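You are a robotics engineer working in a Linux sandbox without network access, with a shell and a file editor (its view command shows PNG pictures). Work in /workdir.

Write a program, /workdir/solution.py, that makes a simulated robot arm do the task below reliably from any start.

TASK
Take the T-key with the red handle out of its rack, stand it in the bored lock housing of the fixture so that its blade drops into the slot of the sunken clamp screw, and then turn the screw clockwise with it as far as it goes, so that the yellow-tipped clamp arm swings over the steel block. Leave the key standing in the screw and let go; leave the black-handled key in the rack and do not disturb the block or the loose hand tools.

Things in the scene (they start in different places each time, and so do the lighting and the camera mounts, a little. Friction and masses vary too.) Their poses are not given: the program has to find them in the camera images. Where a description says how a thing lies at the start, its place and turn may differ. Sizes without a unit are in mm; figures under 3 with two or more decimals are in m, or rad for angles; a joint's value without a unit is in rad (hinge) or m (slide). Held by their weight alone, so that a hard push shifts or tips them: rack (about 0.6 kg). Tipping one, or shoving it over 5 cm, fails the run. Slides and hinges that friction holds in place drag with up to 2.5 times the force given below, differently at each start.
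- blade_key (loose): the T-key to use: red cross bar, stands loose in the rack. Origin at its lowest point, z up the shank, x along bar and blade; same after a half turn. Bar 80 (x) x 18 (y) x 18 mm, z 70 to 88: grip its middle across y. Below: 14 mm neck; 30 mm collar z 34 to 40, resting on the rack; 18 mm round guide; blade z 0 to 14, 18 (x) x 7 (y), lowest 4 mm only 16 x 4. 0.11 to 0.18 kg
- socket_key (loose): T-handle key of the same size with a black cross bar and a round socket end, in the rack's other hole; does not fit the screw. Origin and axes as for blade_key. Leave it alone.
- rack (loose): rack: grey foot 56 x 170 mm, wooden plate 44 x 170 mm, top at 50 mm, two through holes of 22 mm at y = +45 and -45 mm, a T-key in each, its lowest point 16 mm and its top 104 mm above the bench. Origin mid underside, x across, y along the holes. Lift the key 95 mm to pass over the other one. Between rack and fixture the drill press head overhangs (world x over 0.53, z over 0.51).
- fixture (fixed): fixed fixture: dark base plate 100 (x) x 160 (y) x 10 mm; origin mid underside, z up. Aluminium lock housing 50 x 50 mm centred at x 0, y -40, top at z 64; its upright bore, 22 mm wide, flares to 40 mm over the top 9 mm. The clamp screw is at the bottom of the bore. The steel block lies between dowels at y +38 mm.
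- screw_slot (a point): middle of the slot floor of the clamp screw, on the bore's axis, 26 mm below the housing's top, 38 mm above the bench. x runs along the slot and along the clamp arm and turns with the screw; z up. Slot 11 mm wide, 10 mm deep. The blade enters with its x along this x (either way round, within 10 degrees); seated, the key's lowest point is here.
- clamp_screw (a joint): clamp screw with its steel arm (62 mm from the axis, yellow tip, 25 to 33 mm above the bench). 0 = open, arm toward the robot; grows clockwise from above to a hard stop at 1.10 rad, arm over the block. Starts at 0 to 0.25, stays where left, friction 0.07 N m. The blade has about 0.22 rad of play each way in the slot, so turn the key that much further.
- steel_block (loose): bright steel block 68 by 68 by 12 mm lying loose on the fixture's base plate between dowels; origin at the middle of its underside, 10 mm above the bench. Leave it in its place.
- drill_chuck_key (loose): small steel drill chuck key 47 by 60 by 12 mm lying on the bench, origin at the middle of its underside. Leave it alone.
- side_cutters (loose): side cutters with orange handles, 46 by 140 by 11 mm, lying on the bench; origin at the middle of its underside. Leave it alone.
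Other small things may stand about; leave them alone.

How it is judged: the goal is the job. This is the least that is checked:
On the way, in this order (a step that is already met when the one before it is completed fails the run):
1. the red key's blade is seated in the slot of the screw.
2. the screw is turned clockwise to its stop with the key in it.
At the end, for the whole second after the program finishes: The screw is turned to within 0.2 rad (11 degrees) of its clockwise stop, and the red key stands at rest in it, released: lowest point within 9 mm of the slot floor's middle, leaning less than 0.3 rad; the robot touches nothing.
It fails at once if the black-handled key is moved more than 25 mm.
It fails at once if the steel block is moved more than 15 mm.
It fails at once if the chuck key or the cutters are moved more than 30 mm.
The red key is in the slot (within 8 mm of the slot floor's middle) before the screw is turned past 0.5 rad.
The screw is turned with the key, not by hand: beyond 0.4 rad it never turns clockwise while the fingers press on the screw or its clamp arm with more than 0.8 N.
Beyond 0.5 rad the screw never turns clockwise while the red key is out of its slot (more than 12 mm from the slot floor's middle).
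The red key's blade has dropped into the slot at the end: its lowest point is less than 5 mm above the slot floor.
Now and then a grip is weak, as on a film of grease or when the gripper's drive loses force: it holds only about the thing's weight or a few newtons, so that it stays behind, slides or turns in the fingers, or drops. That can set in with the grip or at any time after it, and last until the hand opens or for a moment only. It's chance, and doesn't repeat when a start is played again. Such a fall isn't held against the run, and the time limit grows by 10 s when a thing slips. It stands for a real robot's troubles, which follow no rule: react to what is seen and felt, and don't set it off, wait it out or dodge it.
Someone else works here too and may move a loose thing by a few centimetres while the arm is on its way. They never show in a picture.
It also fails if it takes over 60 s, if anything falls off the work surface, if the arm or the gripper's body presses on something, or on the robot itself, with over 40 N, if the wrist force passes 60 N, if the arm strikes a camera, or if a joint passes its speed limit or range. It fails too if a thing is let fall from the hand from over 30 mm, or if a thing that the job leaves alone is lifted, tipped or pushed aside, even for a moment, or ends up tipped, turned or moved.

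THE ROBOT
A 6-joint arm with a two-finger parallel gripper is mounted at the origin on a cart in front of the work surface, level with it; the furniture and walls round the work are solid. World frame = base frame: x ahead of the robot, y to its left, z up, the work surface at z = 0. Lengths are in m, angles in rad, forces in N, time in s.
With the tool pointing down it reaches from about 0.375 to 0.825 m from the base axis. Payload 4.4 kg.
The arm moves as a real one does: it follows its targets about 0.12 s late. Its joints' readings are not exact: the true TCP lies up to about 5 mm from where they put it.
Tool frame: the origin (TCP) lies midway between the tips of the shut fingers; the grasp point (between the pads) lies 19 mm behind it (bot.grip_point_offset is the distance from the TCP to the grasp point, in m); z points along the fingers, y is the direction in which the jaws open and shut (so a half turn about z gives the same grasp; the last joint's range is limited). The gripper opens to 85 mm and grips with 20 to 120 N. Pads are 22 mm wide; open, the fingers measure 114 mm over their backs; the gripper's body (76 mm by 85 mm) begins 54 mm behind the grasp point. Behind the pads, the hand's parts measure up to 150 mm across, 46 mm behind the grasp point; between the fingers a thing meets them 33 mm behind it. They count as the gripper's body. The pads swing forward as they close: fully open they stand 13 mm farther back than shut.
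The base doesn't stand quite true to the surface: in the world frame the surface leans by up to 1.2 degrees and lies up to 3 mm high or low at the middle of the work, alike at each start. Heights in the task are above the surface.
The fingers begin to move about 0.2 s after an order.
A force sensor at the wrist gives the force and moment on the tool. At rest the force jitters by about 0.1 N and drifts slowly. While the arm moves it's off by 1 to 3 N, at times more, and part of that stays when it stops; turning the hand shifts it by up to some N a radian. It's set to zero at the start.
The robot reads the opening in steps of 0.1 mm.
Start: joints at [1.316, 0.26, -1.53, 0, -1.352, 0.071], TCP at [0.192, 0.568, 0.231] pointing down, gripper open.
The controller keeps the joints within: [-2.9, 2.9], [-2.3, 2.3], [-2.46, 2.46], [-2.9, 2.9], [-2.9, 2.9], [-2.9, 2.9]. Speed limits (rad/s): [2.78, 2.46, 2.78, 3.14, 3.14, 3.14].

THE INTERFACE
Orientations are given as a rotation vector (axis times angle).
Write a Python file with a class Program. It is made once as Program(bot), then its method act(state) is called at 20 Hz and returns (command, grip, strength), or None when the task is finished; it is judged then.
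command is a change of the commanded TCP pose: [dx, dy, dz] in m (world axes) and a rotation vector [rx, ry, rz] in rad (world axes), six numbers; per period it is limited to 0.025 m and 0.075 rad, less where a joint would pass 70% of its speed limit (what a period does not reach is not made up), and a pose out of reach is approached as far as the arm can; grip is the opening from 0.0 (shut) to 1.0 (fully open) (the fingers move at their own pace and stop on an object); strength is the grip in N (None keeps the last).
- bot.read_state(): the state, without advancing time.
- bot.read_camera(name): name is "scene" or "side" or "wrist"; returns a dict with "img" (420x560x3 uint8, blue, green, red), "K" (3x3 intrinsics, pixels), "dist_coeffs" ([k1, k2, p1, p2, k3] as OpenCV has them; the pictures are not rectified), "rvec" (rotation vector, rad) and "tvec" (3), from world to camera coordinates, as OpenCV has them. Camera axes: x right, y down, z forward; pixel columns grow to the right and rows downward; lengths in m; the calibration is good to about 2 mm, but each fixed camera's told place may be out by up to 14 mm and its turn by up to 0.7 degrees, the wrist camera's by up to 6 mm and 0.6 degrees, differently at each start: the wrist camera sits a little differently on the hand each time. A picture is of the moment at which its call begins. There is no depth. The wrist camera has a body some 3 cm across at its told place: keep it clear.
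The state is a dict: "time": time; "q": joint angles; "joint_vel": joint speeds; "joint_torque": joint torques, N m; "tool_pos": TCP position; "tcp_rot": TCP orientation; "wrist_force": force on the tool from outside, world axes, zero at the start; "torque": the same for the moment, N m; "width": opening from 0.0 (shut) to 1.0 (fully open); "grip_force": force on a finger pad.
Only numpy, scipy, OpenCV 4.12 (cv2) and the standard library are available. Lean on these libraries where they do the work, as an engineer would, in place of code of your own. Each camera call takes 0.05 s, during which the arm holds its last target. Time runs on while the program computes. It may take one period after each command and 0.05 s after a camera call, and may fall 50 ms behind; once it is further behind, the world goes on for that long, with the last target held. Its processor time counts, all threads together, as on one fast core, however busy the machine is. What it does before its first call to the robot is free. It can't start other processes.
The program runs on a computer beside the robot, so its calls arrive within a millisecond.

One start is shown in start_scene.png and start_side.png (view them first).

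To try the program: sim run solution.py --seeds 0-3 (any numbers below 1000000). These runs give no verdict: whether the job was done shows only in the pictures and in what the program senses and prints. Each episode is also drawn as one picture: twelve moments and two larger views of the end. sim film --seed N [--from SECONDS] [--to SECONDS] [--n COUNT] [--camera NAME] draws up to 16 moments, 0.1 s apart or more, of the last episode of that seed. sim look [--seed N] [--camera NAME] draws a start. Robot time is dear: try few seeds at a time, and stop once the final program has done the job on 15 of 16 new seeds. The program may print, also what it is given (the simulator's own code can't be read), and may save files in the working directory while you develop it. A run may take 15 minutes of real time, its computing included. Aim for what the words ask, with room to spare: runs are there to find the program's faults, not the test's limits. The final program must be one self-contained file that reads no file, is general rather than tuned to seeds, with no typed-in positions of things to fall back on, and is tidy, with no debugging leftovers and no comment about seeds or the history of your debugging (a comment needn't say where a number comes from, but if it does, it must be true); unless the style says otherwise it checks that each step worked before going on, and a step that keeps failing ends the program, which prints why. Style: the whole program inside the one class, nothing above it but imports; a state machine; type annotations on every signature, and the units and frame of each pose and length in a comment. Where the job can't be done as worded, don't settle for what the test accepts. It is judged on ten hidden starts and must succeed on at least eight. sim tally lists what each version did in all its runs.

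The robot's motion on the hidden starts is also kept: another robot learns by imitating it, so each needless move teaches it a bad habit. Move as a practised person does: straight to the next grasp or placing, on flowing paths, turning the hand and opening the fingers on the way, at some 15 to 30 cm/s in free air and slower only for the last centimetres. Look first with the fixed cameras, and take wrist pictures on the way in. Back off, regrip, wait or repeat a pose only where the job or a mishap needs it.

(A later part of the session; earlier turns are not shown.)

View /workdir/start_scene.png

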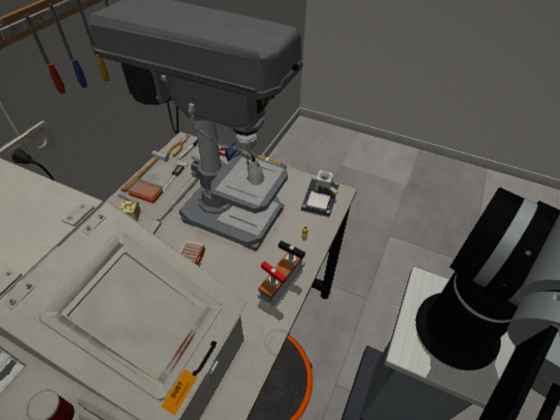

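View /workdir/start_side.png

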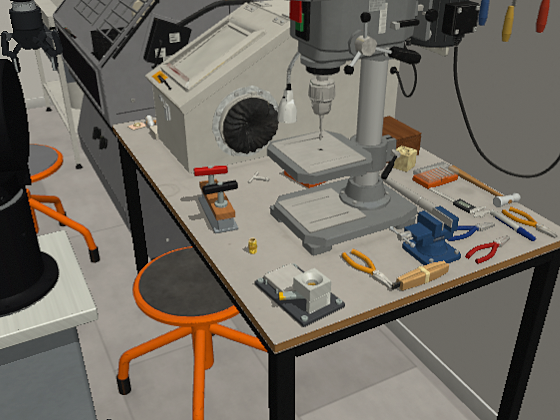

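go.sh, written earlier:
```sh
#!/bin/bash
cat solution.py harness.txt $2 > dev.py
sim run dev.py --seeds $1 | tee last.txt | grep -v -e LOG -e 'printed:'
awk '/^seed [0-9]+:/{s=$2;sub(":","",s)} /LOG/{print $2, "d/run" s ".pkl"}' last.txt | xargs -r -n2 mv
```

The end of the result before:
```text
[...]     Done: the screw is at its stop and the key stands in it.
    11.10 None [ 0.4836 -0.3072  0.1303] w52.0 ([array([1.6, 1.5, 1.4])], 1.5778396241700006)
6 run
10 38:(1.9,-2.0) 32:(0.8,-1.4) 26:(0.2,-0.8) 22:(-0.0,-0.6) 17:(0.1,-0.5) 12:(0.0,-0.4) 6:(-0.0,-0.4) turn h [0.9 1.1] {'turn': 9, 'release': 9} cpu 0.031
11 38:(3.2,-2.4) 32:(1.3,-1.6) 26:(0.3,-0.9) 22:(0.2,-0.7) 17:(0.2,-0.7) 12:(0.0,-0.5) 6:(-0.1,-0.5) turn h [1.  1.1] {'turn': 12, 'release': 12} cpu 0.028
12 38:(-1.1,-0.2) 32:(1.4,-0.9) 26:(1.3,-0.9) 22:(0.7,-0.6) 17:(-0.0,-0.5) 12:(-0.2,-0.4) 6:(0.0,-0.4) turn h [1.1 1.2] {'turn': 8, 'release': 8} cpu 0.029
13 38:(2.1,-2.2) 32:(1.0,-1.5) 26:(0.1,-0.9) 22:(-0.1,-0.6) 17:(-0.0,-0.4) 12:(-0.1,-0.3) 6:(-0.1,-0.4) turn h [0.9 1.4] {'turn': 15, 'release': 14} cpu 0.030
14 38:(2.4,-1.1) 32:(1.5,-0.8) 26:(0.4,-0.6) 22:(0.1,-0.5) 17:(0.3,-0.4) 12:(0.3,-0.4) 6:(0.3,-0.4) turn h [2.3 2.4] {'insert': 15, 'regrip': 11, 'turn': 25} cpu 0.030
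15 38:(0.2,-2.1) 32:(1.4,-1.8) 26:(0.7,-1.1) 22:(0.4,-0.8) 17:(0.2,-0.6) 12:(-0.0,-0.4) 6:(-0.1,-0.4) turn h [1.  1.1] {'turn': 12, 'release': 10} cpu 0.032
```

```bash
cd /workdir && cat -n solution.py | sed -n 1,450p
```

```bash
cd /workdir && cat -n solution.py | sed -n 451,900p; cat go.sh harness.txt ed.py; sim tally
```

```text
     1	import itertools
     2	from collections import Counter
     3	from typing import Any, Callable, Optional
     4	
     5	import cv2
     6	import numpy as np
     7	from scipy.ndimage import map_coordinates
     8	from scipy.optimize import least_squares
     9	from scipy.spatial.transform import Rotation
    10	
    11	
    12	class Program:
    13	    """Takes the red T-key from its rack, seats it in the clamp screw and turns the screw to its stop.
    14	
    15	    States:   survey > reach > grasp > carry > insert > turn > release > leave
    16	    Mishaps:  put_back and recover (the key slips at the rack); settle and regrip (in the housing)
    17	
    18	    Lengths are in m, angles in rad, forces in N, times in s. A pose is a 4x4 matrix; pose parameters
    19	    are [x, y, z, yaw, pitch, roll]. The bar frame is the key's, moved up to the middle of its cross bar.
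    20	    The key's tip is its lowest point.
    21	    """
    22	
    23	    PERIOD = 0.05  # s
    24	    TRIES = 3  # how often a step may be repeated
    25	
    26	    # Hand.
    27	    OPENING = 0.085  # m between the fully open pads
    28	    WIDE = 0.052  # m between the pads when they pass the bar
    29	    LOOSE = 0.022  # m between the pads when they only guide the bar
    30	    CARRY_GRIP, TURN_GRIP = 20.0, 40.0  # N; carrying is light, so that a blocked key slides rather than jams
    31	    SENSOR_BACK = 0.19  # m from the TCP to the force sensor, along the tool's axis
    32	    HELD = np.array([[1, 0, 0, 0], [0, -1, 0, 0], [0, 0, -1, -0.028], [0, 0, 0, 1]])  # bar's pose, tool frame, m
    33	
    34	    # Key.
    35	    BAR_HALF = np.array([0.040, 0.009, 0.009])  # m, bar frame
    36	    BAR_ROUND = 0.0035  # m, radius of the bar's edges
    37	    BAR_TO_TIP = 0.079  # m, down the shank
    38	    BLADE_LENGTH = 0.014  # m from the tip to the round guide
    39	    RACKED = 0.095  # m, the bar's middle above the bench in the rack
    40	    RACK_DEPTH = 0.034  # m, the tip below the rack's top
    41	
    42	    # Fixture.
    43	    SLOT = np.array([0, -0.040, 0.038])  # m, fixture frame: middle of the slot floor
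    44	    SEAT_GAP = 0.0008  # m left under the tip, as the arm is too stiff to bear on the slot floor
    45	    BORE_DEPTH = 0.026  # m from the housing's top to the slot floor
    46	    HOVER = 0.046  # m, the tip above the slot floor where the descent begins
    47	    STOP_HEADING = np.pi / 2  # rad, fixture frame: the clamp arm at its stop
    48	    PLAY = 0.22  # rad, of the blade in the slot
    49	    # Housing, block and plate: half x, half y, middle y, bottom z, top z (m, fixture frame), whether bright.
    50	    FIXTURE_BOXES = ((0.025, 0.025, -0.040, 0.010, 0.064, True),
    51	                     (0.034, 0.034, 0.038, 0.010, 0.022, True),
    52	                     (0.050, 0.080, 0.0, 0.0, 0.010, False))
    53	
    54	    # Workplace.
    55	    BENCH = Rotation.from_rotvec([-0.017, 0.012, 0])  # rad, world: the bench's lean as the wrist camera sees it
    56	    UP = BENCH.apply([0, 0, 1])  # world: the bench's normal
    57	    OVERHANG = np.array([[0.54, -0.21, 0.518], [1.1, 0.04, 0.8]])  # m, world: corners of the drill press head
    58	    BYPASS = np.array([0.415, -0.285])  # m, world x, y: where the key rounds that head
    59	    WRIST_BACK = 0.365  # m from the TCP to the wrist, along the tool's axis
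    60	    WRIST_ASIDE = 0.043  # m from the arm's plane to the tool's axis
    61	    DRUM_LENGTH, DRUM_RADIUS = 0.13, 0.048  # m: the wrist's housing, which juts out to the left of the tool's axis
    62	
    63	    SIGNS = np.array(list(itertools.product((-1, 1), repeat=3)))  # corners of a box
    64	    COMPASS = np.array([f(np.arange(48) * np.pi / 24) for f in (np.cos, np.sin)])  # directions in a picture
    65	
    66	    def __init__(self, bot: Any) -> None:
    67	        self.bot = bot
    68	        self.state: Optional[Callable[[], None]] = self.survey
    69	        self.setbacks: Counter = Counter()
    70	        self.sensed: dict = {}
    71	        self.now = self.entered = 0.0  # s
    72	        self.looked = self.sighted = -1.0  # s: last wrist picture, last one that showed the whole bar
    73	        self.step_time = self.PERIOD  # s that the present command has to cover
    74	
    75	        self.tool = np.eye(4)  # the TCP's measured pose, world, m
    76	        self.target = np.eye(4)  # the TCP's commanded pose, world, m
    77	        self.goal = np.eye(4)  # the TCP pose that the present state holds or makes for, world, m
    78	        self.velocity = np.zeros(3)  # m/s, world
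    79	        self.spin = np.zeros(3)  # rad/s, world
    80	        self.leg = 0  # the waypoint being made for
    81	        self.jaws = self.OPENING  # m, ordered between the pads
    82	        self.strength = self.CARRY_GRIP
    83	        self.force_zero, self.moment_zero = np.zeros(3), np.zeros(3)  # N and N m, world, with the key hanging free
    84	
    85	        self.maps: dict = {}  # undistortion maps by camera
    86	        self.mount = np.eye(4)  # from the wrist camera's told frame to its true frame, m
    87	        self.bar = np.zeros(6)  # the racked bar's pose parameters, world, m and rad
    88	        self.side_error = np.zeros(6)  # what the side camera adds to them
    89	        self.black_in_way = True
    90	        self.fixture = np.zeros(6)  # the fixture's pose parameters, world, m and rad
    91	        self.scene_fixture = np.zeros(6)  # the same as the scene camera has them
    92	        self.fixes: list[np.ndarray] = []  # the same from each wrist picture
    93	        self.headings: list[float] = []  # rad, fixture frame: the clamp arm in each picture
    94	        self.gripped = self.HELD.copy()  # the bar's pose as it was gripped, tool frame, m
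    95	        self.held = self.HELD.copy()  # the bar's pose now, tool frame, m
    96	        self.sight_error = np.zeros(3)  # m, tool frame: what bar_in_hand adds to the truth
    97	        self.yaw = 0.0  # rad, world: the heading wanted of the key in the housing
    98	        self.dodge = np.zeros(3)  # m, world: correction of the aim after the key has caught on the rim
    99	        self.descent = 0.04  # m/s down the bore
   100	        self.level = self.HOVER  # m, the tip's commanded height above the slot floor
   101	        self.parked = False  # whether the hand's place for turning is fixed
   102	        self.felt_stop = False
   103	
   104	    def act(self, state: dict) -> Optional[tuple[np.ndarray, float, float]]:
   105	        """Run the present state; gives the TCP's step (m and rad, world), the opening and the grip (N)."""
   106	        self.sensed, self.now, self.step_time = state, state["time"], self.PERIOD
   107	        self.tool[:3, :3] = Rotation.from_rotvec(state["tcp_rot"]).as_matrix()
   108	        self.tool[:3, 3] = state["tool_pos"]
   109	        self.state()
   110	        if self.state is None:
   111	            return None
   112	        shift = self.limit(self.velocity * self.step_time, 0.025)
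   113	        twist = self.limit(self.spin * self.step_time, 0.075)
   114	        self.target[:3, 3] += shift
   115	        self.target[:3, :3] = Rotation.from_rotvec(twist).as_matrix() @ self.target[:3, :3]
   116	        return np.r_[shift, twist], self.jaws / self.OPENING, self.strength
   117	
   118	    def enter(self, state: Optional[Callable[[], None]]) -> None:
   119	        """Change state; None ends the program."""
   120	        self.state, self.entered, self.leg = state, self.now, 0
   121	
   122	    def give_up(self, why: str) -> None:
   123	        """End the program with the job undone."""
   124	        print(f"Stopped: {why}.")
   125	        self.enter(None)
   126	
   127	    def retry(self, why: str, state: Callable[[], None]) -> None:
   128	        """Halt and go to the state that mends a failed step, unless that step keeps failing."""
   129	        self.halt()
   130	        self.setbacks[why] += 1
   131	        if self.setbacks[why] > self.TRIES:
   132	            self.give_up(f"{why}, {self.setbacks[why]} times")
   133	        else:
   134	            print(f"Trying again: {why}.")
   135	            self.enter(state)
   136	
   137	    # ------------------------------------------------------------------ states
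   138	
   139	    def survey(self) -> None:
   140	        """Calibrate the wrist camera and find key and fixture roughly with the fixed cameras."""
   141	        self.target = self.tool.copy()
   142	        if not self.calibrate_wrist():
   143	            return self.retry("the wrist camera does not show the fingers", self.survey)
   144	        scene, side = self.look("scene"), self.look("side")
   145	        pairs = itertools.product(*(self.find_bars(view, self.RACKED, 0.001, 2.0) for view in (scene, side)))
   146	        pair = next((pair for pair in pairs if np.linalg.norm(pair[0][:3] - pair[1][:3]) < 0.07), None)
   147	        if pair is None:
   148	            return self.retry("the fixed cameras do not show the red key", self.survey)
   149	        fixture = self.find_fixture(scene, None)
   150	        if fixture is None:
   151	            return self.retry("the scene camera does not show the fixture", self.survey)
   152	        self.bar = np.mean(pair, axis=0)
   153	        self.bar[3] = pair[0][3]
   154	        self.side_error = pair[1] - self.bar
   155	        self.black_in_way = not self.black_on_left(scene, pair[0])
   156	        self.scene_fixture = fixture
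   157	        self.fixture = np.mean([f for f in (fixture, self.find_fixture(side, fixture)) if f is not None], axis=0)
   158	        if (heading := self.arm_heading(scene, fixture)) is not None:
   159	            self.headings.append(heading)
   160	        self.enter(self.reach)
   161	
   162	    def reach(self) -> None:
   163	        """Swing over to the rack and come down astride the bar, following it with the wrist camera."""
   164	        away = np.linalg.norm(self.tool[:2, 3] - self.bar[:2])  # m, level
   165	        if away < 0.4:
   166	            self.jaws = self.WIDE
   167	        if away < 0.2 and self.tool[2, 3] > self.bar[2] - 0.005 and (view := self.glance()):
   168	            for bar in self.find_bars(view, self.RACKED, 0.01, 1.2)[:1]:
   169	                if np.linalg.norm(bar[:2] - self.bar[:2]) > 0.012:
   170	                    self.leg = 0
   171	                self.bar, self.sighted = bar, self.now
   172	        grasp = self.grasp_pose()
   173	        above, near = self.moved(grasp, 0.065 * self.UP), self.moved(grasp, 0.030 * self.UP)
   174	        # Coming in along the bar from the robot's side keeps the wrist off the drill press.
   175	        for back in np.arange(0.01, 0.1, 0.005):
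   176	            if self.wrist_clear(start := self.moved(above, -back * grasp[:3, 0])):
   177	                break
   178	        route = [(start, 0.27, 0.025), (near, 0.15, 0.010), (grasp, 0.08, 0.0)]
   179	        if self.leg > 0 or self.now - self.sighted < 0.5:
   180	            if self.follow(route) < 0.008:
   181	                self.jaws, self.strength = 0.0, self.CARRY_GRIP
   182	                self.enter(self.grasp)
   183	        elif self.follow(route[:1]) < 0.002 and self.now - self.entered > 1.0:
   184	            for bar in self.find_bars(self.look("side"), self.RACKED, 0.001, 2.0)[:1]:
   185	                self.bar = bar - self.side_error
   186	            self.retry("the wrist camera does not show the red key", self.reach)
   187	
   188	    def grasp(self) -> None:
   189	        """Close on the bar and note how it sits in the hand."""
   190	        self.follow([(self.grasp_pose(), 0.08, 0.0)])
   191	        if self.holding():
   192	            self.gripped = self.HELD.copy()
   193	            self.gripped[[0, 2], 3] = self.apply(np.linalg.inv(self.tool), self.bar[:3])[[0, 2]]
   194	            self.held = self.gripped.copy()
   195	            self.looked = self.now
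   196	            seen = self.bar_in_hand(self.look("wrist"))
   197	            if seen is None or np.linalg.norm(seen - self.held[:3, 3]) > 0.010:
   198	                return self.retry("the bar is not where it should be in the hand", self.recover)
   199	            self.sight_error = seen - self.held[:3, 3]
   200	            self.enter(self.carry)
   201	        elif self.width() < 0.012 or self.now - self.entered > 1.2:
   202	            self.retry("the fingers got no firm hold of the bar", self.recover)
   203	
   204	    def carry(self) -> None:
   205	        """Lift the key and take it round the drill press to the housing, watching key and fixture."""
   206	        if self.width() < 0.012:
   207	            return self.retry("the key slipped out of the fingers", self.recover)
   208	        away = np.linalg.norm((self.tip() - self.slot())[:2])  # m, level
   209	        if away > 0.025 and (view := self.glance()):
   210	            self.track_key(view)
   211	            if away < 0.2:
   212	                self.track_fixture(view)
   213	        racked = self.bar[:3] - self.BAR_TO_TIP * self.UP  # m, world: the tip in the rack
   214	        if (self.slipped() or not self.holding()) and self.tip()[2] - racked[2] < self.RACK_DEPTH / 3:
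   215	            self.goal = self.moved(self.tool, racked - self.tip())
   216	            return self.retry("the key slips as it is lifted", self.put_back)
   217	
   218	        self.yaw = self.fixture[3] + np.median(self.headings) - np.pi if self.headings else self.bar[3]
   219	        route = self.carry_route(racked)
   220	        if len(self.fixes) >= 2 and self.headings:
   221	            self.follow(route + [(self.descent_pose(self.BORE_DEPTH), self.descent, 0.0)])
   222	            if self.leg >= len(route):
   223	                self.level = self.HOVER - self.descent * self.PERIOD
   224	                self.force_zero, self.moment_zero = self.sensed["wrist_force"], self.sensed["torque"]
   225	                self.enter(self.insert)
   226	        elif self.follow(route[:-1]) < 0.002 and self.now - self.entered > 6.0:
   227	            self.give_up("the wrist camera does not show the fixture and its clamp arm")
   228	
   229	    def insert(self) -> None:
   230	        """Lower the blade down the bore into the slot in one steady move, feeling for anything in its way."""
   231	        force = self.load()
   232	        left = self.level - self.SEAT_GAP  # m
   233	        self.level -= min(self.descent * self.PERIOD, 0.3 * left)
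   234	        self.track(self.descent_pose(self.level))
   235	        if self.width() < 0.012:
   236	            self.retry("the key slipped out over the housing", self.leave)
   237	        elif self.height() < 0.004 and (left < 0.001 or force[2] > 6):
   238	            self.track_key(self.look("wrist"))
   239	            if self.holding() and not self.slipped() and not self.dodge.any():
   240	                self.strength, self.parked = self.TURN_GRIP, False
   241	                self.enter(self.turn)
   242	            else:
   243	                self.loosen("the key has shifted in the fingers", self.LOOSE)
   244	        elif force[2] > 6 or np.linalg.norm(force) > 20:
   245	            self.level = self.height() + 0.001
   246	            if self.height() > self.BORE_DEPTH - 0.003:
   247	                self.dodge += self.off_top(force)
   248	                self.level = self.BORE_DEPTH + 0.005
   249	                self.retry("the key came down beside the bore", self.nudge)
   250	            elif self.height() > self.BLADE_LENGTH or not self.dodge.any():
   251	                self.dodge += self.limit(np.r_[force[:2], 0], 0.001)
   252	                self.retry("the key caught on the rim of the bore", self.nudge)
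   253	            else:
   254	                self.loosen("the blade missed the slot", self.LOOSE)
   255	            self.track(self.descent_pose(self.level), 0.3)
   256	        elif self.now - self.entered > 8.0:
   257	            self.give_up("the arm does not bring the key down the bore")
   258	
   259	    def turn(self) -> None:
   260	        """Turn clockwise about the tool's axis until the stop is felt."""
   261	        moment = -(self.sensed["torque"] - self.moment_zero) @ self.tool[:3, 2]  # N m against the turn
   262	        left = self.yaw - (self.fixture[3] + self.STOP_HEADING - np.pi - self.PLAY)  # rad to the expected stop
   263	        if not self.holding():
   264	            self.yaw += 0.2
   265	            return self.loosen("the grip gave way in turning", self.LOOSE + 0.010)
   266	        # Once the key is deep enough the arm is held just there: its joints, creeping on, would lift the blade.
   267	        if not self.parked:
   268	            self.parked = self.height() < 0.002
   269	            self.goal = self.tool.copy() if self.parked else self.descent_pose(self.SEAT_GAP)
   270	        self.felt_stop = moment > 0.38 and left < 0.15
   271	        if self.felt_stop or moment > 0.6 or np.linalg.norm(self.load()) > 45 or left < -0.6:
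   272	            self.halt()
   273	            self.yaw += 0.17  # rad by which the fingers have flexed; let go like that they would flick the key
   274	            return self.enter(self.release)
   275	        self.yaw -= min(np.clip(0.5 + 2 * left, 0.4, 1.1), 0.3 + 4 * (self.now - self.entered)) * self.PERIOD
   276	        self.track(self.headed(self.goal, self.yaw))
   277	
   278	    def release(self) -> None:
   279	        """Ease off the torque and open the fingers."""
   280	        self.follow([(self.headed(self.goal, self.yaw), 0.02, 0.0)])
   281	        if self.now - self.entered > 0.2:
   282	            self.jaws = self.WIDE
   283	        if self.width() > self.LOOSE:
   284	            self.enter(self.leave)
   285	        elif self.now - self.entered > 3.0:
   286	            self.give_up("the fingers do not open")
   287	
   288	    def leave(self) -> None:
   289	        """Rise clear of the key, then see that it stands in the slot and that the arm is over the block."""
   290	        self.jaws, self.held = self.WIDE, self.HELD.copy()
   291	        clear = self.hand_over_slot(0.038, self.yaw, lean_at_hand=True)
   292	        early = self.moved(self.hand_over_slot(0.027, self.yaw, lean_at_hand=True), -0.010 * self.UP)
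   293	        self.follow([(early, 0.12, 0.004), (clear, 0.12, 0.0)], 0.5)
   294	        if clear[2, 3] - self.tool[2, 3] > 0.003 and self.now - self.entered < 2.0:
   295	            return
   296	        seated = self.slot() + self.BAR_TO_TIP * self.UP  # m, world: the bar of a seated, upright key
   297	        bars = self.find_bars(self.look("wrist"), seated[2], 0.01, 2.0)
   298	        heading = self.arm_heading(self.look("scene"), self.scene_fixture)
   299	        turned = self.felt_stop and (heading is None or heading < self.STOP_HEADING + 0.15)
   300	        if not bars:
   301	            return self.retry("the red key does not show in the housing", self.leave)
   302	        error = bars[0][:3] - seated
   303	        if turned and abs(error[2]) < 0.005 and np.linalg.norm(error) < 0.016:
   304	            print("Done: the screw is at its stop and the key stands in it.")
   305	            self.enter(None)
   306	        elif np.linalg.norm(error[:2]) > 0.025 or abs(error[2]) > 0.014:
   307	            self.give_up("the key has not dropped into the bore")
   308	        else:
   309	            self.yaw += self.wrap(bars[0][3] - self.yaw, np.pi)
   310	            self.loosen("the key does not stand well" if turned else "the screw is short of its stop", self.WIDE)
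   311	
   312	    # ------------------------------------------------------------------ states after a mishap
   313	
   314	    def put_back(self) -> None:
   315	        """Let a slipping key down into its hole again."""
   316	        if self.follow([(self.goal, 0.08, 0.0)]) < 0.012 or self.width() < 0.012:
   317	            self.enter(self.recover)
   318	
   319	    def recover(self) -> None:
   320	        """Open the hand, look at the rack from just above, and try again if the key stands there."""
   321	        self.jaws = self.WIDE
   322	        lookout = self.moved(self.grasp_pose(), 0.030 * self.UP)
   323	        if self.tool[2, 3] > self.bar[2] + 0.015:
   324	            lookout = self.moved(lookout, 0.035 * self.UP)
   325	            lookout[0, 3] = min(lookout[0, 3], self.OVERHANG[0, 0] - 0.07)
   326	        if self.width() < self.LOOSE and self.now - self.entered < 2.0:
   327	            return self.halt()
   328	        self.follow([(lookout, 0.15, 0.0)])
   329	        if self.width() > self.WIDE - 0.005 and self.tool[2, 3] > self.bar[2] - 0.005 and (view := self.glance()):
   330	            for bar in self.find_bars(view, self.RACKED, 0.01, 1.2)[:1]:
   331	                if abs(bar[2] - self.bar[2]) < 0.008:
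   332	                    self.bar, self.sighted = bar, self.now
   333	                    self.enter(self.reach)
   334	                    self.leg = int(np.linalg.norm(self.target[:2, 3] - bar[:2]) < 0.012)
   335	                    return
   336	        if self.now - self.entered > 4.0:
   337	            self.give_up("the red key has fallen over, and this program cannot stand it up again")
   338	
   339	    def nudge(self) -> None:
   340	        """Stop pushing while the key moves off the rim of the bore, then go on slowly."""
   341	        if view := self.glance():
   342	            self.track_key(view)
   343	        self.track(self.descent_pose(self.level))
   344	        waited = self.now - self.entered
   345	        sway = self.BENCH.inv().apply(self.tip() - self.slot() - self.dodge)[:2]  # m, the tip off its aim
   346	        if waited > 1.0 or (waited > 0.2 and self.load()[2] < 3 and np.linalg.norm(sway) < 0.0015):
   347	            self.descent = 0.02
   348	            self.enter(self.insert)
   349	
   350	    def loosen(self, why: str, opening: float) -> None:
   351	        """Open the pads to this width (m) round a key that is in the bore, and let it settle."""
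   352	        self.jaws, self.dodge = opening, np.zeros(3)
   353	        self.gripped, self.held = self.HELD.copy(), self.HELD.copy()
   354	        self.retry(why, self.settle)
   355	
   356	    def settle(self) -> None:
   357	        """Bring the open hand to the seated key's bar; if the blade rides on the screw, rock it until it drops in."""
   358	        waited = self.now - self.entered
   359	        if waited > 10.0:
   360	            return self.give_up("the key will not settle in the slot")
   361	        if self.width() < self.LOOSE - 0.001:
   362	            return self.halt()
   363	        rock = 0.5 * np.sin(1.5 * max(0.0, waited - 2.0))  # rad
   364	        if rock:
   365	            self.jaws = self.LOOSE
   366	        self.follow([(self.hand_over_slot(self.SEAT_GAP, self.yaw + rock), 0.06, 0.0)], 0.8)
   367	        if waited > 0.5 and self.height() < 0.004 and (view := self.glance()):
   368	            if (seen := self.bar_in_hand(view)) is not None:
   369	                bar = self.apply(self.tool, seen - self.sight_error)  # m, world
   370	                if abs(bar[2] - self.BAR_TO_TIP - self.slot()[2]) < 0.004:
   371	                    self.yaw += rock
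   372	                    self.jaws, self.strength = 0.0, self.TURN_GRIP
   373	                    self.enter(self.regrip)
   374	
   375	    def regrip(self) -> None:
   376	        """Close on the key that stands in the slot."""
   377	        self.follow([(self.hand_over_slot(self.SEAT_GAP, self.yaw), 0.06, 0.0)])
   378	        if self.holding() and self.now - self.entered > 0.3:
   379	            self.goal, self.parked = self.tool.copy(), True
   380	            self.enter(self.turn)
   381	        elif self.now - self.entered > 1.2:
   382	            self.loosen("the fingers got no firm hold of the bar", self.WIDE)
   383	
   384	    # ------------------------------------------------------------------ what is felt and known
   385	
   386	    def width(self) -> float:
   387	        """Distance (m) between the pads."""
   388	        return self.sensed["width"] * self.OPENING
   389	
   390	    def holding(self) -> bool:
   391	        """Whether the pads press firmly on something as thick as the bar."""
   392	        return 0.015 < self.width() < 0.022 and self.sensed["grip_force"] > 12
   393	
   394	    def slipped(self) -> bool:
   395	        """Whether the bar has been seen to move in the fingers."""
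   396	        return not np.array_equal(self.held, self.gripped)
   397	
   398	    def tip(self) -> np.ndarray:
   399	        """Place (m, world) of the held key's tip."""
   400	        return self.apply(self.tool @ self.held, np.array([0, 0, -self.BAR_TO_TIP]))
   401	
   402	    def slot(self) -> np.ndarray:
   403	        """Place (m, world) of the middle of the slot floor."""
   404	        return self.apply(self.pose(self.fixture), self.SLOT)
   405	
   406	    def height(self) -> float:
   407	        """Height (m) of the held key's tip above the slot floor."""
   408	        return float((self.tip() - self.slot()) @ self.UP)
   409	
   410	    def load(self) -> np.ndarray:
   411	        """Force (N, world) with which the fixture pushes on the key."""
   412	        return self.sensed["wrist_force"] - self.force_zero
   413	
   414	    def off_top(self, force: np.ndarray) -> np.ndarray:
   415	        """Level shift (m, world) that takes the tip off the housing's top, which pushes with this force (N, world)."""
   416	        if force[2] < 6:
   417	            return self.limit(np.r_[force[:2], 0], 0.001)
   418	        sensor = self.tool[:3, 3] - self.SENSOR_BACK * self.tool[:3, 2]
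   419	        mouth = self.slot() + self.BORE_DEPTH * self.UP
   420	        on_line = sensor + np.cross(force, self.sensed["torque"] - self.moment_zero) / (force @ force)
   421	        contact = on_line + force * (mouth[2] - on_line[2]) / force[2] - mouth
   422	        outward = contact / np.linalg.norm(contact)
   423	        sway = (self.tip() - self.slot() - self.dodge) @ outward  # m of the miss that the arm's own sway explains
   424	        return -outward * np.clip(0.0035 - sway, 0.0, 0.0035)
   425	
   426	    def track_key(self, view: dict) -> None:
   427	        """Update the bar's pose in the hand if a wrist view shows that it has moved."""
   428	        if (seen := self.bar_in_hand(view)) is not None:
   429	            slide = seen - self.sight_error - self.gripped[:3, 3]  # m, tool frame
   430	            self.held = self.moved(self.gripped, slide if np.linalg.norm(slide) > 0.003 else np.zeros(3))
   431	
   432	    def track_fixture(self, view: dict) -> None:
   433	        """Refine the fixture's pose and the clamp arm's heading from a wrist view."""
   434	        guess = self.fixture.copy()
   435	        if len(self.fixes) < 2:
   436	            guess = self.search_fixture(view, guess[:2], 0.04, guess[3] + np.array([-0.05, 0, 0.05]))[0]
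   437	        guess[3:] = (self.BENCH * Rotation.from_euler("z", guess[3])).as_euler("ZYX")
   438	        params, share = self.fit_edges(view, self.fixture_edges(view, guess, 0.004), guess,
   439	                                       np.array([0.01, 0.01, 0.005, 0.1, 0.0005, 0.0005]), (5, 2))
   440	        if share > 0.5:
   441	            self.fixes.append(params)
   442	            self.fixture = np.median(self.fixes[-3:], axis=0)
   443	            if (heading := self.arm_heading(view, params)) is not None:
   444	                self.headings.append(heading)
   445	
   446	    # ------------------------------------------------------------------ moving
   447	
   448	    def grasp_pose(self) -> np.ndarray:
   449	        """The TCP's pose (world, m) for gripping the key in the rack."""
   450	        return self.upright(self.bar[:3], self.bar[3]) @ np.linalg.inv(self.HELD)
```

```text
   451	
   452	    def wrist_clear(self, hand: np.ndarray) -> bool:
   453	        """Whether the wrist's housing stays out of the drill press head with the TCP at this pose (world, m)."""
   454	        up = -hand[:3, 2]
   455	        wrist = hand[:3, 3] + self.WRIST_BACK * up
   456	        swing = np.arctan2(wrist[1], wrist[0]) + np.arcsin(self.WRIST_ASIDE / np.hypot(*wrist[:2]))
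   457	        left = np.cross(up, [np.cos(swing), np.sin(swing), 0])
   458	        left /= np.linalg.norm(left)
   459	        rim = self.DRUM_RADIUS * self.COMPASS.T @ np.array([np.cross(left, up), up])
   460	        drum = wrist + rim + np.linspace(0, self.DRUM_LENGTH, 8)[:, None, None] * left
   461	        return not ((drum > self.OVERHANG[0]) & (drum < self.OVERHANG[1])).all(axis=-1).any()
   462	
   463	    def hand_for(self, tip: np.ndarray, yaw: float) -> np.ndarray:
   464	        """The TCP's pose (world, m) that holds the key upright with its tip here (world, m) and this heading (rad)."""
   465	        return self.upright(tip + self.BAR_TO_TIP * self.UP, yaw) @ np.linalg.inv(self.held)
   466	
   467	    def leant(self, hand: np.ndarray, pivot: np.ndarray, lean: float) -> np.ndarray:
   468	        """A TCP pose (world, m) leant toward the robot (rad) about a pivot (world, m)."""
   469	        return self.pose(np.r_[pivot, 0, -lean, 0]) @ self.moved(hand, -pivot)
   470	
   471	    def least_lean(self, hand: np.ndarray, pivot: np.ndarray) -> float:
   472	        """The least lean (rad) of a TCP pose about a pivot (both world, m) that keeps the wrist clear."""
   473	        if self.wrist_clear(hand):
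   474	            return 0.0
   475	        lean = 0.32
   476	        for step in lean / 2 ** np.arange(1, 8):
   477	            if self.wrist_clear(self.leant(hand, pivot, lean - step)):
   478	                lean -= step
   479	        return lean
   480	
   481	    def clear_hand_for(self, tip: np.ndarray, yaw: float, lean_at_hand: bool = False) -> np.ndarray:
   482	        """As hand_for, but leant about the tip, or about the TCP, as far as the drill press requires."""
   483	        hand = self.hand_for(tip, yaw)
   484	        pivot = hand[:3, 3] if lean_at_hand else tip
   485	        return self.leant(hand, pivot, self.least_lean(hand, pivot))
   486	
   487	    def hand_over_slot(self, height: float, yaw: float, lean_at_hand: bool = False) -> np.ndarray:
   488	        """As clear_hand_for, with the key's tip this high (m) above the slot floor."""
   489	        return self.clear_hand_for(self.slot() + self.dodge + height * self.UP, yaw, lean_at_hand)
   490	
   491	    def descent_pose(self, height: float) -> np.ndarray:
   492	        """The TCP's pose (world, m) on the way down the bore, with the key's tip this high (m) above the slot floor.
   493	
   494	        The key comes upright at a steady rate, from a lean that keeps the wrist clear all the way. There is
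   495	        always some: with less, elbow or wrist would stick as it reverses near the bore, and swing the tip wide.
   496	        """
   497	        floor = self.slot() + self.dodge  # m, world
   498	        checks = np.array([self.SEAT_GAP, self.BORE_DEPTH, self.HOVER])  # m above the floor
   499	        needs = np.array([self.least_lean(self.hand_for(tip, self.yaw), tip) for tip in floor + np.outer(checks, self.UP)])
   500	        rate = max(3.5, *((needs[1:] - needs[0]) / (checks[1:] - checks[0])))  # rad of lean per m of height
   501	        pivot = floor + max(height, self.BORE_DEPTH) * self.UP
   502	        hand = self.hand_for(floor + height * self.UP, self.yaw)
   503	        return self.leant(hand, pivot, min(needs[0] + rate * (height - self.SEAT_GAP), 0.36))
   504	
   505	    def carry_route(self, racked: np.ndarray) -> list[tuple[np.ndarray, float, float]]:
   506	        """Waypoints that take the key's tip from the rack (world, m) to just above the housing."""
   507	        lift = 0.108 if self.black_in_way else 0.070  # m
   508	        # The arm sags toward its base as it starts to rise, so the first waypoint lies a little outward.
   509	        start = racked + 0.009 * self.UP + self.limit(np.r_[racked[:2], 0], 0.003)
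   510	        free = racked + (self.RACK_DEPTH + 0.014) * self.UP
   511	        top = racked + [0, -0.012, lift]
   512	        top[0] = min(top[0], self.OVERHANG[0, 0] - 0.07)
   513	        bypass = np.r_[self.BYPASS, self.slot()[2] + self.HOVER + 0.018]
   514	        bypass[1] = min(bypass[1], self.slot()[1] + 0.03)
   515	        hover = self.descent_pose(self.HOVER)
   516	        leaning = self.moved(hover, np.r_[(bypass - self.slot())[:2] * 0.4, 0.012])
   517	        past = top + self.limit(np.r_[(bypass - top)[:2], 0], 0.12)
   518	        return [(self.clear_hand_for(start, self.bar[3]), 0.035, 0.002),
   519	                (self.clear_hand_for(free, self.bar[3]), 0.14, 0.008),
   520	                (self.clear_hand_for(top, self.bar[3]), 0.20, 0.018),
   521	                (self.clear_hand_for(past, 0.7 * self.bar[3] + 0.3 * self.yaw), 0.25, 0.025),
   522	                (self.clear_hand_for(bypass, self.yaw), 0.25, 0.025),
   523	                (leaning, 0.18, 0.012),
   524	                (hover, 0.08, 0.003)]
   525	
   526	    def offset(self, goal: np.ndarray) -> tuple[np.ndarray, np.ndarray]:
   527	        """Shift (m) and rotation vector (rad), both world, from the commanded pose to a goal."""
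   528	        return goal[:3, 3] - self.target[:3, 3], Rotation.from_matrix(goal[:3, :3] @ self.target[:3, :3].T).as_rotvec()
   529	
   530	    def follow(self, route: list[tuple[np.ndarray, float, float]], turn_rate: float = 1.0) -> float:
   531	        """Steer smoothly along waypoints, turning at up to turn_rate (rad/s); gives the way left (m).
   532	
   533	        A waypoint is the TCP's pose (world, m), the speed toward it (m/s) and how near counts as passed (m).
   534	        """
   535	        self.leg = min(self.leg, len(route) - 1)
   536	        while self.leg < len(route) - 1 and np.linalg.norm(self.offset(route[self.leg][0])[0]) < route[self.leg][2]:
   537	            self.leg += 1
   538	        goal, speed, _ = route[self.leg]
   539	        shift, twist = self.offset(goal)
   540	        way = distance = float(np.linalg.norm(shift))
   541	        for (here, _, near), (there, next_speed, _) in itertools.pairwise(route[self.leg:]):
   542	            speed = min(speed, np.sqrt(next_speed ** 2 + 0.8 * max(0.0, way - near)))
   543	            way += float(np.linalg.norm(there[:3, 3] - here[:3, 3]))
   544	        speed = min(speed, np.sqrt(0.6 * way) + 0.001)
   545	        duration = max(distance / speed, np.linalg.norm(twist) / turn_rate,
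   546	                       0.1 if self.leg == len(route) - 1 else self.step_time)
   547	        self.velocity = self.velocity + self.limit(shift / duration - self.velocity, 0.9 * self.step_time)
   548	        self.spin = self.spin + self.limit(twist / duration - self.spin, 4.0 * self.step_time)
   549	        return way
   550	
   551	    def track(self, goal: np.ndarray, speed: float = 0.06) -> None:
   552	        """Command the next TCP pose (world, m) of an exact path, at no more than speed (m/s)."""
   553	        shift, twist = self.offset(goal)
   554	        self.velocity, self.spin = self.limit(shift / self.step_time, speed), self.limit(twist / self.step_time, 1.4)
   555	
   556	    def halt(self) -> None:
   557	        """Keep the commanded pose where it is."""
   558	        self.velocity, self.spin = np.zeros(3), np.zeros(3)
   559	
   560	    # ------------------------------------------------------------------ geometry
   561	
   562	    @staticmethod
   563	    def pose(params: np.ndarray) -> np.ndarray:
   564	        """4x4 pose from [x, y, z (m), yaw, pitch, roll (rad)], in the frame of the parameters."""
   565	        out = np.eye(4)
   566	        out[:3, :3] = Rotation.from_euler("ZYX", params[3:]).as_matrix()
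   567	        out[:3, 3] = params[:3]
   568	        return out
   569	
   570	    def upright(self, place: np.ndarray, yaw: float) -> np.ndarray:
   571	        """World pose that stands square on the bench at a place (m, world) with a heading (rad)."""
   572	        return self.pose(np.r_[place, (self.BENCH * Rotation.from_euler("z", yaw)).as_euler("ZYX")])
   573	
   574	    @staticmethod
   575	    def moved(pose: np.ndarray, shift: np.ndarray) -> np.ndarray:
   576	        """A pose shifted (m) along the axes of its parent frame."""
   577	        out = pose.copy()
   578	        out[:3, 3] += shift
   579	        return out
   580	
   581	    def headed(self, hand: np.ndarray, yaw: float) -> np.ndarray:
   582	        """A downward TCP pose (world, m) turned about its own axis to a heading (rad, world)."""
   583	        return hand @ self.pose(np.r_[0, 0, 0, np.arctan2(hand[1, 0], hand[0, 0]) - yaw, 0, 0])
   584	
   585	    @staticmethod
   586	    def limit(vector: np.ndarray, most: float) -> np.ndarray:
   587	        """The vector, shortened if need be to the length most (same unit)."""
   588	        return vector * min(1.0, most / (np.linalg.norm(vector) + 1e-12))
   589	
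   590	    @staticmethod
   591	    def apply(pose: np.ndarray, points: np.ndarray) -> np.ndarray:
   592	        """Points (m) given in a pose's own frame, expressed in its parent frame."""
   593	        return points @ pose[:3, :3].T + pose[:3, 3]
   594	
   595	    @staticmethod
   596	    def wrap(angle: float, period: float) -> float:
   597	        """The angle (rad) brought within half a period of zero."""
   598	        return (angle + period / 2) % period - period / 2
   599	
   600	    @staticmethod
   601	    def in_reach(place: np.ndarray) -> bool:
   602	        """Whether a place (m, world x, y) lies ahead of the robot and roughly within its reach."""
   603	        return place[0] > 0 and 0.33 < np.linalg.norm(place) < 0.83
   604	
   605	    def project(self, view: dict, points: np.ndarray) -> np.ndarray:
   606	        """Pixels of world points (m)."""
   607	        scaled = self.apply(view["P"], points)
   608	        return scaled[..., :2] / scaled[..., 2:]
   609	
   610	    @staticmethod
   611	    def on_plane(view: dict, pixels: np.ndarray, height: float) -> np.ndarray:
   612	        """World points (m) at which the pixels' rays meet the plane z = height (m)."""
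   613	        rays = np.c_[pixels, np.ones(len(pixels))] @ np.linalg.inv(view["P"][:, :3]).T
   614	        return view["eye"] + rays * (height - view["eye"][2]) / rays[:, 2:]
   615	
   616	    @staticmethod
   617	    def rectangle(half_x: float, half_y: float, y: float, z: float) -> np.ndarray:
   618	        """Corners (m) of a level rectangle centred at (0, y, z), anticlockwise from above."""
   619	        return np.array([[1, -1, 0], [1, 1, 0], [-1, 1, 0], [-1, -1, 0]]) * [half_x, half_y, 0] + [0, y, z]
   620	
   621	    # ------------------------------------------------------------------ pictures
   622	
   623	    def look(self, name: str) -> dict:
   624	        """Take a picture. "P" maps world points (m) to its pixels; "eye" is the camera's place (world, m)."""
   625	        shot = self.bot.read_camera(name)
   626	        intrinsics = np.asarray(shot["K"], float)
   627	        if name not in self.maps:
   628	            self.maps[name] = cv2.initUndistortRectifyMap(
   629	                intrinsics, np.asarray(shot["dist_coeffs"], float), None, intrinsics,
   630	                shot["img"].shape[1::-1], cv2.CV_16SC2)
   631	        to_camera = np.eye(4)
   632	        to_camera[:3, :3] = Rotation.from_rotvec(shot["rvec"]).as_matrix()
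   633	        to_camera[:3, 3] = shot["tvec"]
   634	        if name == "wrist":
   635	            to_camera = self.mount @ to_camera
   636	        image = cv2.remap(shot["img"], *self.maps[name], cv2.INTER_LINEAR, borderMode=cv2.BORDER_REPLICATE)
   637	        # On a log scale an edge has the same contrast in light and in shadow.
   638	        shade = np.log(cv2.cvtColor(image, cv2.COLOR_BGR2GRAY).astype(np.float32) + 8)
   639	        return {"image": image, "shade": shade, "to_camera": to_camera, "K": intrinsics,
   640	                "P": intrinsics @ to_camera[:3], "eye": np.linalg.inv(to_camera)[:3, 3]}
   641	
   642	    def glance(self) -> Optional[dict]:
   643	        """A wrist view if one is due; the next command then also covers the time that the picture takes."""
   644	        if self.now - self.looked < 0.19:
   645	            return None
   646	        self.looked = self.now
   647	        self.step_time += self.PERIOD
   648	        return self.look("wrist")
   649	
   650	    def edge_samples(self, view: dict, starts: np.ndarray, ends: np.ndarray) -> tuple[np.ndarray, np.ndarray]:
   651	        """Pixels and unit normals of short edge pieces (world, m); a normal points to its piece's right."""
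   652	        pixels = self.project(view, starts)
   653	        along = self.project(view, ends) - pixels
   654	        along /= np.linalg.norm(along, axis=1, keepdims=True)
   655	        return pixels, np.c_[-along[:, 1], along[:, 0]]
   656	
   657	    @staticmethod
   658	    def snap(view: dict, pixels: np.ndarray, normals: np.ndarray, reach: int) -> tuple[np.ndarray, np.ndarray]:
   659	        """Move each pixel along its normal, by up to reach px, onto a dark-to-bright edge; flag those found."""
   660	        steps = np.arange(-reach - 2, reach + 2.5, 0.5)
   661	        line = pixels[:, None] + normals[:, None] * steps[:, None]
   662	        profile = map_coordinates(view["shade"], [line[..., 1], line[..., 0]], order=1, cval=np.nan)
   663	        inside = np.isfinite(profile).all(axis=1)
   664	        profile = np.nan_to_num(profile)
   665	        rise = profile[:, 4:] - profile[:, :-4]
   666	        best = rise.argmax(axis=1)
   667	        found = inside & (rise.max(axis=1) > 0.12) & (best > 0) & (best < rise.shape[1] - 1)
   668	        middles = steps[1:] - 0.25
   669	        weight = np.maximum(np.diff(np.exp(profile)), 1e-6) ** 2 * (abs(middles - steps[best + 2, None]) < 2)
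   670	        return pixels + normals * (weight @ middles / weight.sum(axis=1))[:, None], found
   671	
   672	    @staticmethod
   673	    def pieces(lines: list[tuple[np.ndarray, np.ndarray]], spacing: float) -> tuple[np.ndarray, np.ndarray]:
   674	        """Cut straight lines (m) into pieces about spacing (m) long; gives their starts and ends."""
   675	        cuts = [np.linspace(a, b, int(np.linalg.norm(b - a) / spacing) + 3)[1:] for a, b in lines]
   676	        return np.vstack([c[:-1] for c in cuts]), np.vstack([c[1:] for c in cuts])
   677	
   678	    def fit_edges(self, view: dict, model: tuple[np.ndarray, np.ndarray], guess: np.ndarray,
   679	                  spread: np.ndarray, reaches: tuple[int, ...]) -> tuple[np.ndarray, float]:
   680	        """Pose parameters (m, rad) that lay a model's edges, bright to their right, on the picture's edges.
   681	
   682	        spread is the doubt in each guessed parameter. Also gives the share of the model that fits.
< truncated lines 233-285 >
...indContours(self.red_mask(view), cv2.RETR_EXTERNAL, cv2.CHAIN_APPROX_NONE)[0]
   736	        outlines = sorted((o for o in outlines if cv2.contourArea(o) > 30), key=cv2.contourArea, reverse=True)
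   737	        return [o[:, 0].astype(float) for o in outlines]
   738	
   739	    def bar_misfit(self, view: dict, extent: np.ndarray, bar: np.ndarray) -> np.ndarray:
   740	        """How far (px) a bar at this world pose overreaches a patch's extent in each compass direction."""
   741	        corners = self.apply(bar, self.SIGNS * (self.BAR_HALF - self.BAR_ROUND))
   742	        local = self.apply(view["to_camera"], corners)
   743	        slant = np.sqrt(1 + (local[:, :2] / local[:, 2:] @ self.COMPASS) ** 2)
   744	        rounding = self.BAR_ROUND * view["K"][0, 0] / local[:, 2:] * slant
   745	        return (self.project(view, corners) @ self.COMPASS + rounding).max(axis=0) - extent
   746	
   747	    def fit_bar(self, view: dict, outline: np.ndarray, height: float, doubt: float) -> tuple[np.ndarray, float]:
   748	        """World pose parameters (m, rad) of a level bar with this outline (px), and the misfit (px).
   749	
   750	        The bar's height (m, world) is known to within doubt (m).
   751	        """
   752	        points = self.on_plane(view, outline, height)
   753	        along = np.linalg.eigh(np.cov(points[:, :2].T))[1][:, 1]
   754	        guess = np.r_[points.mean(axis=0), self.wrap(np.arctan2(along[1], along[0]), np.pi)]
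   755	        extent = (outline @ self.COMPASS).max(axis=0) + 0.2
   756	
   757	        def misfit(trial: np.ndarray) -> np.ndarray:
   758	            return np.r_[self.bar_misfit(view, extent, self.upright(trial[:3], trial[3])), (trial[2] - height) / doubt]
   759	
   760	        fit = least_squares(misfit, guess, x_scale=[0.01, 0.01, 0.01, 0.1], max_nfev=10)
   761	        return np.r_[fit.x, 0, 0], float(np.sqrt(np.mean(fit.fun[:-1] ** 2)))
   762	
   763	    def find_bars(self, view: dict, height: float, doubt: float, tolerance: float) -> list[np.ndarray]:
   764	        """World pose parameters (m, rad) of the red bars within reach that fit to within tolerance (px), best first.
   765	
   766	        Their height (m, world) is known to within doubt (m).
   767	        """
   768	        fits = []
   769	        for outline in self.red_outlines(view):
   770	            middle, radius = cv2.minEnclosingCircle(self.on_plane(view, outline, height)[:, :2].astype(np.float32))
   771	            if 0.03 < radius < 0.06 and self.in_reach(np.array(middle)):
   772	                fits.append(self.fit_bar(view, outline, height, doubt))
   773	        return [params for params, misfit in sorted(fits, key=lambda fit: fit[1]) if misfit < tolerance]
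   774	
   775	    def black_on_left(self, view: dict, bar: np.ndarray) -> bool:
   776	        """Whether the black key plainly stands on the +y side of the red bar (world pose parameters, m and rad)."""
   777	        shades = []
   778	        for y in (0.09, -0.09):  # m, bar frame: where the rack's other hole may be
   779	            points = np.array([[x, y, 0] for x in (-0.024, -0.020, -0.016, 0.016, 0.020, 0.024)])
   780	            pixels = self.project(view, self.apply(self.pose(bar), points))
   781	            shades.append(np.median(map_coordinates(view["shade"], pixels.T[::-1], order=1, mode="nearest")))
   782	        return shades[0] < shades[1] - 0.9
   783	
   784	    def bar_in_hand(self, view: dict) -> Optional[np.ndarray]:
   785	        """Middle (m, tool frame) of a bar between the pads, from its near end and its steel cap in a wrist view."""
   786	        outlines = self.red_outlines(view)
   787	        outlines = [outline for outline in outlines[:2] if len(outline) > 60]
   788	        if not outlines:
   789	            return None
   790	        outline = np.vstack(outlines)
   791	        hull = cv2.fillConvexPoly(np.zeros(view["shade"].shape, np.uint8), cv2.convexHull(outline.astype(np.int32)), 255)
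   792	        gaps = cv2.distanceTransform(hull & ~self.red_mask(view), cv2.DIST_L2, 5)
   793	        _, radius, _, (column, row) = cv2.minMaxLoc(gaps)
   794	        if radius < 7:
   795	            return None
   796	        core = np.argwhere(gaps > 0.6 * radius)[:, ::-1]
   797	        cap = core[np.linalg.norm(core - [column, row], axis=1) < radius].mean(axis=0)
   798	        end = outline[np.argsort(outline[:, 1])[:24]].mean(axis=0) - [0, 0.5]
   799	        eye = self.apply(np.linalg.inv(self.tool), view["eye"])
   800	        rays = np.c_[[cap, end], [1, 1]] @ np.linalg.inv((view["P"] @ self.tool)[:, :3]).T
   801	        cap_slope, end_slope = rays[:, 0] / rays[:, 2]
   802	        # The second ray grazes the end's lower edge; span is its distance (m) from the cap, level with the cap.
   803	        span = (self.BAR_HALF[0] + self.BAR_ROUND * (np.hypot(1, end_slope) - 1)
   804	                - end_slope * (2 * self.BAR_HALF[2] - self.BAR_ROUND))
   805	        if end_slope - cap_slope < 0.1:
   806	            return None
   807	        depth = span / (end_slope - cap_slope)
   808	        return np.array([eye[0] + cap_slope * depth, 0, eye[2] + depth + self.BAR_HALF[2]])
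   809	
   810	    # ------------------------------------------------------------------ finding the fixture
   811	
   812	    def fixture_edges(self, view: dict, params: np.ndarray, spacing: float) -> tuple[np.ndarray, np.ndarray]:
   813	        """Pieces (fixture frame, m) of the outlines of plate, block and housing, as this view would see them."""
   814	        eye = self.apply(np.linalg.inv(self.pose(params)), view["eye"])
   815	        starts, ends, covers = [], [], []
   816	        for half_x, half_y, y, low, high, bright in self.FIXTURE_BOXES:
   817	            corners = np.vstack([self.rectangle(half_x, half_y, y, z) for z in (low, high)])
   818	            flat = ((corners - eye)[:, :2] / (eye[2] - corners[:, 2:])).astype(np.float32)
   819	            hull = cv2.convexHull(flat, clockwise=bright, returnPoints=False)[:, 0]
   820	            start, end = self.pieces(list(zip(corners[hull], corners[np.roll(hull, -1)])), spacing)
   821	            rays = (start - eye)[:, :2] / (eye[2] - start[:, 2:])
   822	            shown = [all(cv2.pointPolygonTest(cover, ray, True) < -0.004 for cover in covers) for ray in rays]
   823	            starts.append(start[shown])
   824	            ends.append(end[shown])
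   825	            covers.append(flat[hull])
   826	        return np.vstack(starts), np.vstack(ends)
   827	
   828	    def search_fixture(self, view: dict, centre: np.ndarray, reach: float,
   829	                       yaws: np.ndarray) -> tuple[np.ndarray, float]:
   830	        """Best world pose parameters (m, rad) of the fixture within reach (m) of centre (world x, y), and its score."""
   831	        cell = 0.002  # m per pixel of a plan view at the height of the plate's top
   832	        margin, free = 90, int(reach / cell)
   833	        corner = centre - (margin + free) * cell
   834	        plan_to_world = np.array([[cell, 0, corner[0]], [0, cell, corner[1]], [0, 0, 0.01], [0, 0, 1]])
   835	        plan = cv2.warpPerspective(view["shade"], view["P"] @ plan_to_world, (2 * (margin + free) + 1,) * 2,
   836	                                   flags=cv2.INTER_LINEAR | cv2.WARP_INVERSE_MAP, borderMode=cv2.BORDER_REPLICATE)
   837	        windows = np.lib.stride_tricks.sliding_window_view(plan, (2 * free + 1,) * 2)
   838	        best = (np.zeros(6), -1.0)
   839	        for yaw in yaws:
   840	            params = np.r_[centre, 0, yaw, 0, 0]
   841	            starts, ends = (self.on_plane(view, self.project(view, self.apply(self.pose(params), points)), 0.01)
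   842	                            for points in self.fixture_edges(view, params, 0.012))
   843	            normals = np.cross(ends - starts, [0, 0, 1])[:, :2]
   844	            normals /= np.linalg.norm(normals, axis=1, keepdims=True)
   845	            cells = (starts[:, :2] - centre) / cell + margin
   846	            bright, dark = (np.clip(np.rint(cells + k * normals), 0, 2 * margin).astype(int) for k in (1.7, -1.7))
   847	            contrast = windows[bright[:, 1], bright[:, 0]] - windows[dark[:, 1], dark[:, 0]]
   848	            _, score, _, place = cv2.minMaxLoc(np.clip(contrast / 0.5, -1, 1).mean(axis=0))
   849	            if score > best[1]:
   850	                best = (np.r_[centre + (np.array(place) - free) * cell, 0, yaw, 0, 0], score)
   851	        return best
   852	
   853	    @staticmethod
   854	    def yellow_mask(view: dict) -> np.ndarray:
   855	        """Mask of the pixels that are as yellow as the clamp arm's tip."""
   856	        return cv2.inRange(cv2.cvtColor(view["image"], cv2.COLOR_BGR2HSV), (17, 110, 50), (34, 255, 255))
   857	
   858	    def find_fixture(self, view: dict, near: Optional[np.ndarray]) -> Optional[np.ndarray]:
   859	        """World pose parameters (m, rad) of the fixture in a fixed view, sought near (world, m) or at yellow spots."""
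   860	        spots = self.on_plane(view, cv2.connectedComponentsWithStats(self.yellow_mask(view))[3][1:], 0.03)[:, :2]
   861	        spots = sorted((spot for spot in spots if self.in_reach(spot)), key=np.linalg.norm)
   862	        tried = []
   863	        for spot in spots if near is None else [near[:2]] + spots:
   864	            if any(np.linalg.norm(spot - other) < 0.03 for other in tried):
   865	                continue
   866	            tried.append(spot)
   867	            guess, score = self.search_fixture(view, spot, 0.09, np.arange(-0.8, 0.81, 0.08))
   868	            if score > 0.35:
   869	                params, share = self.fit_edges(view, self.fixture_edges(view, guess, 0.005), guess,
   870	                                               np.array([0.01, 0.01, 0.001, 0.1, 0.001, 0.001]), (3, 2))
   871	                if share > 0.5:
   872	                    return params
   873	        return None
   874	
   875	    def arm_heading(self, view: dict, params: np.ndarray) -> Optional[float]:
   876	        """Heading (rad, fixture frame) of the clamp arm, if the whole of its yellow tip shows."""
   877	        pixels = cv2.findNonZero(self.yellow_mask(view))
   878	        if pixels is None:
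   879	            return None
   880	        points = self.on_plane(view, pixels[:, 0], params[2] + 0.031)
   881	        points = self.apply(np.linalg.inv(self.pose(params)), points) - self.SLOT
   882	        radius, heading = np.hypot(points[:, 0], points[:, 1]), np.arctan2(points[:, 1], points[:, 0]) % (2 * np.pi)
   883	        heading = heading[(abs(radius - 0.058) < 0.010) & (abs(heading - 2.2) < 1.3)]
   884	        pixel = np.linalg.norm(view["eye"] - params[:3]) / view["K"][0, 0]  # m
   885	        if len(heading) < 5 or not 0.016 - 2 * pixel < 0.058 * np.ptp(heading) < 0.029:
   886	            return None
   887	        return float(np.mean(np.percentile(heading, [10, 90])))
#!/bin/bash
cat solution.py harness.txt $2 > dev.py
sim run dev.py --seeds $1 | tee last.txt | grep -v -e LOG -e 'printed:'
awk '/^seed [0-9]+:/{s=$2;sub(":","",s)} /LOG/{print $2, "d/run" s ".pkl"}' last.txt | xargs -r -n2 mv


import pickle as _pk, time as _tm
np.set_printoptions(precision=4,suppress=True,linewidth=170,legacy='1.25')
_Base=Program
class _Bot:
    def __init__(s,b): s.b=b;s.shots={};s.grip_point_offset=b.grip_point_offset;s.id=None
    def read_state(s): return s.b.read_state()
    def read_camera(s,n):
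        c=s.b.read_camera(n);s.shots[n]=c
        if n=='scene' and s.id is None: s.id=int(abs(c['tvec'][0])*1e7)%100000
        return c
class Program(_Base):
    def __init__(s,bot): _Base.__init__(s,_Bot(bot));s._f=None
    def note(s,*a): print('  %.2f'%s.now,*a)
    def act(s,st):
        before=s.state;s.bot.shots={};t=_tm.process_time()
        out=_Base.act(s,st);t=_tm.process_time()-t
        out=s.tamper(out)
        if s._f is None: fn='/workdir/d/r%d.pkl'%s.bot.id;s._f=open(fn,'wb');print('LOG',fn)
        nm=lambda x:getattr(x,'__name__',x)
        if nm(before)!=nm(s.state): print('%.2f'%st['time'],nm(s.state),st['tool_pos'],'w%.1f'%(st['width']*85),s.extra())
        _pk.dump((st,s.target.copy(),nm(before),s.bot.shots,out,s.mount,s.held.copy(),getattr(s,'fixture',None),t),s._f);s._f.flush()
        return out
    def tamper(s,out): return out
    def extra(s):
        n=getattr(s.state,'__name__','')
        if n=='carry': return s.bar[:4],(s.gripped[:3,3]*1e3).round(1),(s.sight_error*1e3).round(1)
        if n=='insert': return s.slot(),len(s.fixes),np.round(s.headings,2)
        if n in("back_off","turn",'release','settle','regrip'): return ((s.tip()-s.slot())*1e3).round(1),round(s.yaw-s.fixture[3]+np.pi/2+.22,2),(s.sensed['wrist_force']-s.force_zero).round(1),s.sensed['torque'][2].round(2),(s.dodge*1e3).round(1)
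        if n=='': return [((b[:3]-s.slot()-.079*s.UP)*1e3).round(1) for b in s._b],s._h
        return ''
    def find_bars(s,*a): s._b=_Base.find_bars(s,*a);return s._b
    def arm_heading(s,*a): s._h=_Base.arm_heading(s,*a);return s._h
    _h=None
def edit(*pairs):
    s=open('solution.py').read()
    for a,b in pairs:
        assert s.count(a)==1,(s.count(a),a)
        s=s.replace(a,b)
    open('solution.py','w').write(s)
versions 1-1: 8 runs
version 2, probe.py: 2 runs, on seeds 0-1; peak wrist force 2 N, highest fall 0 mm, largest shift of a thing to be left alone 0 mm
version 3, probe.py: 1 runs, on seeds 0; peak wrist force 3 N, highest fall 0 mm, largest shift of a thing to be left alone 0 mm
version 4, probe.py: 16 runs, on seeds 8-23; peak wrist force 0 N, highest fall 0 mm, largest shift of a thing to be left alone 0 mm
version 5, dev.py: 2 runs, on seeds 0-1; peak wrist force 16 N, highest fall 0 mm, largest shift of a thing to be left alone 4 mm
version 6, dev.py: 2 runs, on seeds 1-2; peak wrist force 59 N, highest fall 0 mm, largest shift of a thing to be left alone 6 mm
version 7, dev.py: 4 runs, on seeds 0-3; peak wrist force 72 N, highest fall 0 mm, largest shift of a thing to be left alone 4 mm
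version 8, dev.py: 4 runs, on seeds 1-4; peak wrist force 28 N, highest fall 6 mm, largest shift of a thing to be left alone 2 mm
version 9, dev.py: 1 runs, on seeds 3; peak wrist force 27 N, highest fall 0 mm, largest shift of a thing to be left alone 2 mm
version 10, dev.py: 4 runs, on seeds 1-4; peak wrist force 5 N, highest fall 0 mm, largest shift of a thing to be left alone 2 mm
version 11, dev.py: 6 runs, on seeds 1-6; peak wrist force 41 N, highest fall 0 mm, largest shift of a thing to be left alone 2 mm
version 12, dev.py: 5 runs, on seeds 1-2,7-9; peak wrist force 42 N, highest fall 0 mm, largest shift of a thing to be left alone 2 mm
version 13, dev.py: 6 runs, on seeds 10-15; peak wrist force 21 N, highest fall 0 mm, largest shift of a thing to be left alone 2 mm
The program as it stands hasn't run.
```

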